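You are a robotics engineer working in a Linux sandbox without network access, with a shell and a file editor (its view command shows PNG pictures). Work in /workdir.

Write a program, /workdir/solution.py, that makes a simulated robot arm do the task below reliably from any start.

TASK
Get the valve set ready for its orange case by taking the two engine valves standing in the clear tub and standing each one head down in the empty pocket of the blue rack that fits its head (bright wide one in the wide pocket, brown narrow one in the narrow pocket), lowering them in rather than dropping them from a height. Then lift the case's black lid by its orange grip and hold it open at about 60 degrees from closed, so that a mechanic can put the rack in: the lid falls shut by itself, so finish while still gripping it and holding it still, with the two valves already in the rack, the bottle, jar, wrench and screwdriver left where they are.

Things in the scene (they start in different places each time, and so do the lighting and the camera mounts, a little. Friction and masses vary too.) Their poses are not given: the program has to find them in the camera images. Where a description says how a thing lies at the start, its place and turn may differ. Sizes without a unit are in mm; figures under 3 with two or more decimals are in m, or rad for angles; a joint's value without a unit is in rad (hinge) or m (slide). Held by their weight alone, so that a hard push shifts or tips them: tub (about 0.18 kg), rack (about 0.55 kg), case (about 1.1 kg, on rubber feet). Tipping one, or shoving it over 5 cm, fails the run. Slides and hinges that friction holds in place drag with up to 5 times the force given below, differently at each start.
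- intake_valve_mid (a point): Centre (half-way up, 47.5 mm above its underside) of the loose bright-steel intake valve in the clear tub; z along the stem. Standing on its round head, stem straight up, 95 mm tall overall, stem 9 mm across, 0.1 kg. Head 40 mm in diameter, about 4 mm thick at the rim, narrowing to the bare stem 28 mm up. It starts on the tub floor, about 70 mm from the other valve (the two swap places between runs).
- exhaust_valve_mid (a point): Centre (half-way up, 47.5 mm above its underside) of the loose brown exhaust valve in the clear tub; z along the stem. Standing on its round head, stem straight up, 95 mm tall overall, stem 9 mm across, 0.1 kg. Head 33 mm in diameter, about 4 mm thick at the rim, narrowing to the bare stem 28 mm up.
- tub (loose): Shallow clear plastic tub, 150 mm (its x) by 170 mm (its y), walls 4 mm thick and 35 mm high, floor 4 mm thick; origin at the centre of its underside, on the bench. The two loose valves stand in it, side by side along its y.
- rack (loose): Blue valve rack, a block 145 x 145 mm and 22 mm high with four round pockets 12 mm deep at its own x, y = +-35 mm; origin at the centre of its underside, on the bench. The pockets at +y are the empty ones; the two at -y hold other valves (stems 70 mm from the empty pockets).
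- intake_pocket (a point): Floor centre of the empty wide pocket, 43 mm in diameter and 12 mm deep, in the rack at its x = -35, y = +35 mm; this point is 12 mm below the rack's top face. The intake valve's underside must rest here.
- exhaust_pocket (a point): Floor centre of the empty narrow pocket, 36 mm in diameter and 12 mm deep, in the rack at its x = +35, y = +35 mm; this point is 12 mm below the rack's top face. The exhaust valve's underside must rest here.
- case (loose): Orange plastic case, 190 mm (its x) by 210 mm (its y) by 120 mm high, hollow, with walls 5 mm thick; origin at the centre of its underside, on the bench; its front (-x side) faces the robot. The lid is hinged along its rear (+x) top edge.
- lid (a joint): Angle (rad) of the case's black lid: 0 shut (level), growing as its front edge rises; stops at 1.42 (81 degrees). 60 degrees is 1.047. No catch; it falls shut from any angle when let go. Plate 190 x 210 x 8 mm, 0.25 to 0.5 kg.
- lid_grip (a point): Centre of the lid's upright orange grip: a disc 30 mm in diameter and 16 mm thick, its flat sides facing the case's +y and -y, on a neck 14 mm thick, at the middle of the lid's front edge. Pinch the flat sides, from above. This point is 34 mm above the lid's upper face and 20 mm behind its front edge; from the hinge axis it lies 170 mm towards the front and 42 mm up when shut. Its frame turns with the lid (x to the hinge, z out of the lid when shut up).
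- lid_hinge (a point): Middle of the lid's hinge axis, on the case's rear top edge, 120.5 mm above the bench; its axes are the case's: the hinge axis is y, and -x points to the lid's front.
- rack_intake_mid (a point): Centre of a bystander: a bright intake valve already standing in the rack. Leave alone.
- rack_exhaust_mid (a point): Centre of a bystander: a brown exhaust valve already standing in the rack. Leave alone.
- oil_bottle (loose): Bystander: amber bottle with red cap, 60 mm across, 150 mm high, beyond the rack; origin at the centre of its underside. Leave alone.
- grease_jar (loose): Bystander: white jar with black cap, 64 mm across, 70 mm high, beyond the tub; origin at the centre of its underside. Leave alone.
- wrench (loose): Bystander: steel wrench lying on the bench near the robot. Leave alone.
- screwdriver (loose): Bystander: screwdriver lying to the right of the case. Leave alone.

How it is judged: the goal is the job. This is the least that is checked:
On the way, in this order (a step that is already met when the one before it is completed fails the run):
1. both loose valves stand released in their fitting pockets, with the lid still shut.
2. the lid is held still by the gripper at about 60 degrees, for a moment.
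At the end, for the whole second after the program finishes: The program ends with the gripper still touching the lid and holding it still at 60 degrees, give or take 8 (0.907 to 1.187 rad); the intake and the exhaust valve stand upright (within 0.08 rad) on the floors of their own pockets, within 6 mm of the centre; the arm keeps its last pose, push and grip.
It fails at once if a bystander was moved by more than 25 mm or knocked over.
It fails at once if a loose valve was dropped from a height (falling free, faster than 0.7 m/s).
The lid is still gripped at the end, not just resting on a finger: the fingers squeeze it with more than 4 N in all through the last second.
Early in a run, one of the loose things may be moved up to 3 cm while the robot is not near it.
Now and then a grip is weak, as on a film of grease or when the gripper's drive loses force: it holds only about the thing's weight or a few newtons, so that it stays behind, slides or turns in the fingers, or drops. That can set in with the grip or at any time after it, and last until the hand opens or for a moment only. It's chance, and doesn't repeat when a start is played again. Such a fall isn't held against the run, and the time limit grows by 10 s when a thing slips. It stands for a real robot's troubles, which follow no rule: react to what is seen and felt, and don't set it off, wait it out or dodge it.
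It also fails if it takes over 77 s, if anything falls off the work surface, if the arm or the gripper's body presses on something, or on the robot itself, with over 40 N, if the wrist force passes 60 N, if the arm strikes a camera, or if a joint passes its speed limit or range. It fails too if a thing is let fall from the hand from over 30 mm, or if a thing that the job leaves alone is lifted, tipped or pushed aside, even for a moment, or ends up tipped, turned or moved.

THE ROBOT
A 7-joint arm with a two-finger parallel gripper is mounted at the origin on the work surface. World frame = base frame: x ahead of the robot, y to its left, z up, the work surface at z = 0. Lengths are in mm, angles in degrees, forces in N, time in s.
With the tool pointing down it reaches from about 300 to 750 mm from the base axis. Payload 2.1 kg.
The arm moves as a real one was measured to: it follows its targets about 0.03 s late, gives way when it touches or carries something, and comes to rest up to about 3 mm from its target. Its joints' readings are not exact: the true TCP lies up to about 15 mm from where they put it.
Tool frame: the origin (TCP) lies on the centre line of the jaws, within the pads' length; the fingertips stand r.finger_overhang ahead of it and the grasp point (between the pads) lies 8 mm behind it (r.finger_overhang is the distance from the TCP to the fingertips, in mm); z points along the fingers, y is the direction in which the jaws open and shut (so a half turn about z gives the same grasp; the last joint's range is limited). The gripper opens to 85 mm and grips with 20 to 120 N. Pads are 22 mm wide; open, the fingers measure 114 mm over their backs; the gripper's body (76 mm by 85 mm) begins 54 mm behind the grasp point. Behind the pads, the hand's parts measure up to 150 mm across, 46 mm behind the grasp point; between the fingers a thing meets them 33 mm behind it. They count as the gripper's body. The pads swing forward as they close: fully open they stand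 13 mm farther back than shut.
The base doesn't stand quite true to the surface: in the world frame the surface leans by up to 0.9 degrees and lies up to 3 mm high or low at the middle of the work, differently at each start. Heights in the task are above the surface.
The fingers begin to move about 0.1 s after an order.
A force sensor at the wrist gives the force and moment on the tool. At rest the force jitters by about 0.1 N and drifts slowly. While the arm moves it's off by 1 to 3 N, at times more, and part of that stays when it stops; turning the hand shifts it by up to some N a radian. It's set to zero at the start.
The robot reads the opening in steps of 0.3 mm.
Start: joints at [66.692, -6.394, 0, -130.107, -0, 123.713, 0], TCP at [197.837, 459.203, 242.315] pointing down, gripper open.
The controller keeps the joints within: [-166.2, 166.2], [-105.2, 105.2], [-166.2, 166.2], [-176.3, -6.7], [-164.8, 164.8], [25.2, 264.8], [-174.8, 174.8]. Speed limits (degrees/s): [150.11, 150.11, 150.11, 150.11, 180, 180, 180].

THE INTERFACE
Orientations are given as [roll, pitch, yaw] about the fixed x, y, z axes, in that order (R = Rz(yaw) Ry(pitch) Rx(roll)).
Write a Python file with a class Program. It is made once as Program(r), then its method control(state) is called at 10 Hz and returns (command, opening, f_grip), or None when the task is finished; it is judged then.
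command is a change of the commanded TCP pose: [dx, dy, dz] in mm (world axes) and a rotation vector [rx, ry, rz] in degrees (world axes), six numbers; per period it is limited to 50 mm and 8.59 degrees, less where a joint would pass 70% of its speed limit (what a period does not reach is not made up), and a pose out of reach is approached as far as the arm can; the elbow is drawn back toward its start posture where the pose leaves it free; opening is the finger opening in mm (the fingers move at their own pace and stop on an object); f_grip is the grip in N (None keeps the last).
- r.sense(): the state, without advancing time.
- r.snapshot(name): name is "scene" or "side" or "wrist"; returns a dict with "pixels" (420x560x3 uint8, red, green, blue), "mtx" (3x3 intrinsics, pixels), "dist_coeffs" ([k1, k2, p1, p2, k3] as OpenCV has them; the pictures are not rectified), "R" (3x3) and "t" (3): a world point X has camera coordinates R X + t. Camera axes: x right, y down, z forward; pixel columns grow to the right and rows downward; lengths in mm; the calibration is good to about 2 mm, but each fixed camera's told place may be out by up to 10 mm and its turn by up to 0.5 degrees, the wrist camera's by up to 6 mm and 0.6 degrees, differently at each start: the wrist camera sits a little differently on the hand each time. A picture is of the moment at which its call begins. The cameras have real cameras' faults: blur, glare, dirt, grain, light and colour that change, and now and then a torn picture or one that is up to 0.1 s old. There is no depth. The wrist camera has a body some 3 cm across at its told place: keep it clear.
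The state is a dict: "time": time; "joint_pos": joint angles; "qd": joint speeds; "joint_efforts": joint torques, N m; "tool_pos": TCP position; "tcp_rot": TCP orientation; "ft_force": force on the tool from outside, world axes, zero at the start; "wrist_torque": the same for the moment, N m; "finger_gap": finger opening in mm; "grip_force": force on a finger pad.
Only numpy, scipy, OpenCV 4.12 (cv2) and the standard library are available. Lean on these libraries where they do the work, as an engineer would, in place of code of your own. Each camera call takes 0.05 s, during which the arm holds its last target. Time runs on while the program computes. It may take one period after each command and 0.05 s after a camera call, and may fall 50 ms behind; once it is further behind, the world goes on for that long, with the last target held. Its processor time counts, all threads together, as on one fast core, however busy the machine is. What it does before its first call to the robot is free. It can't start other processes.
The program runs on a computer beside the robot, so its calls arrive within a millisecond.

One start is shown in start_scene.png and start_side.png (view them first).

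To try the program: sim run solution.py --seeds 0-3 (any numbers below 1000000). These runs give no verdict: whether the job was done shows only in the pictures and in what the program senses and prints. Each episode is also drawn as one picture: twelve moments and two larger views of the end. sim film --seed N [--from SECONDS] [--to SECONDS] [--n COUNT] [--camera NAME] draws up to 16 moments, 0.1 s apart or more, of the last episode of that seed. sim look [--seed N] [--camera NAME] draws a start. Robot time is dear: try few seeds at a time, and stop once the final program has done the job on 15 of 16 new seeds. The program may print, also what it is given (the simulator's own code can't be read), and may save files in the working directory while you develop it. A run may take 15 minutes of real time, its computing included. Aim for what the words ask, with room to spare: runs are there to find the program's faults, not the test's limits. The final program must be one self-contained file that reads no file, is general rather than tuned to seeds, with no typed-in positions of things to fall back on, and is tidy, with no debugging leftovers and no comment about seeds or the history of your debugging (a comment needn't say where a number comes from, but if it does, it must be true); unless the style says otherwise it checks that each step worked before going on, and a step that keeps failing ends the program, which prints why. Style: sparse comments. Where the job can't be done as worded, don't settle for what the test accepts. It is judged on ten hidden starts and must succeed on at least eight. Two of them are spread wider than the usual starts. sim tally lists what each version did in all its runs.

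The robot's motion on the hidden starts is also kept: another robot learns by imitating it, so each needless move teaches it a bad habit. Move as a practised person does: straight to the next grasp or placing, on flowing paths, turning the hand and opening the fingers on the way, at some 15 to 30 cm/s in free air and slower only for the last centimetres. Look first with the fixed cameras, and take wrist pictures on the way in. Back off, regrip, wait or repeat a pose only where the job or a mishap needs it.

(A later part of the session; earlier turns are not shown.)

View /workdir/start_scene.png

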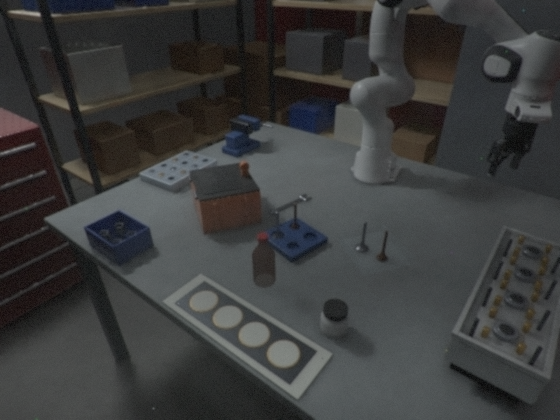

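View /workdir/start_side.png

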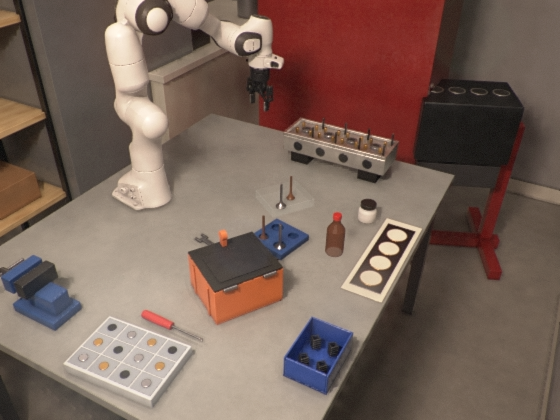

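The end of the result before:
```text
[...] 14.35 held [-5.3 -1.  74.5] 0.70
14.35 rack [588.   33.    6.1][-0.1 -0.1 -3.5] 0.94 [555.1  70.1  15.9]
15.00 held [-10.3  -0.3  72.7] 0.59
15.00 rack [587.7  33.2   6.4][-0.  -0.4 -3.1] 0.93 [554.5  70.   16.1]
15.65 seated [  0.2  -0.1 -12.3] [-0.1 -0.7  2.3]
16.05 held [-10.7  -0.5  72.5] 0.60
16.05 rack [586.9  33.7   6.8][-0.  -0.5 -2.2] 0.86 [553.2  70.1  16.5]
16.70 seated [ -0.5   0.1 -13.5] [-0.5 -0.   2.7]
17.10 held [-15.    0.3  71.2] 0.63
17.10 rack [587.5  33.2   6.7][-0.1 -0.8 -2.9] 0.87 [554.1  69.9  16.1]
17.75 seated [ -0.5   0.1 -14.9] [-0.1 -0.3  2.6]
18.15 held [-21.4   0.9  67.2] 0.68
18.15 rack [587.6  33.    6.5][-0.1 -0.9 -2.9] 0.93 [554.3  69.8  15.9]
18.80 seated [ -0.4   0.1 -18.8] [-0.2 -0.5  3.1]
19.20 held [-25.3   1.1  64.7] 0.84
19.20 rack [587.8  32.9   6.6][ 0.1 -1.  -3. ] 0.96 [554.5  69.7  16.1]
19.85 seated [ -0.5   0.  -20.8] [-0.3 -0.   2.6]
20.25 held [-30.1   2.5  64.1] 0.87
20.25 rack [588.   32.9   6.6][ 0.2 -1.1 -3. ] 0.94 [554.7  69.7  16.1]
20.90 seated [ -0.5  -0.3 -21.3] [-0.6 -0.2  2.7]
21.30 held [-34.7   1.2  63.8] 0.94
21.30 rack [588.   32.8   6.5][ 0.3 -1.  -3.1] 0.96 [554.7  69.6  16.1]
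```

View /workdir/d/m4.png

View /workdir/d/m5.png

View /workdir/d/m3.png

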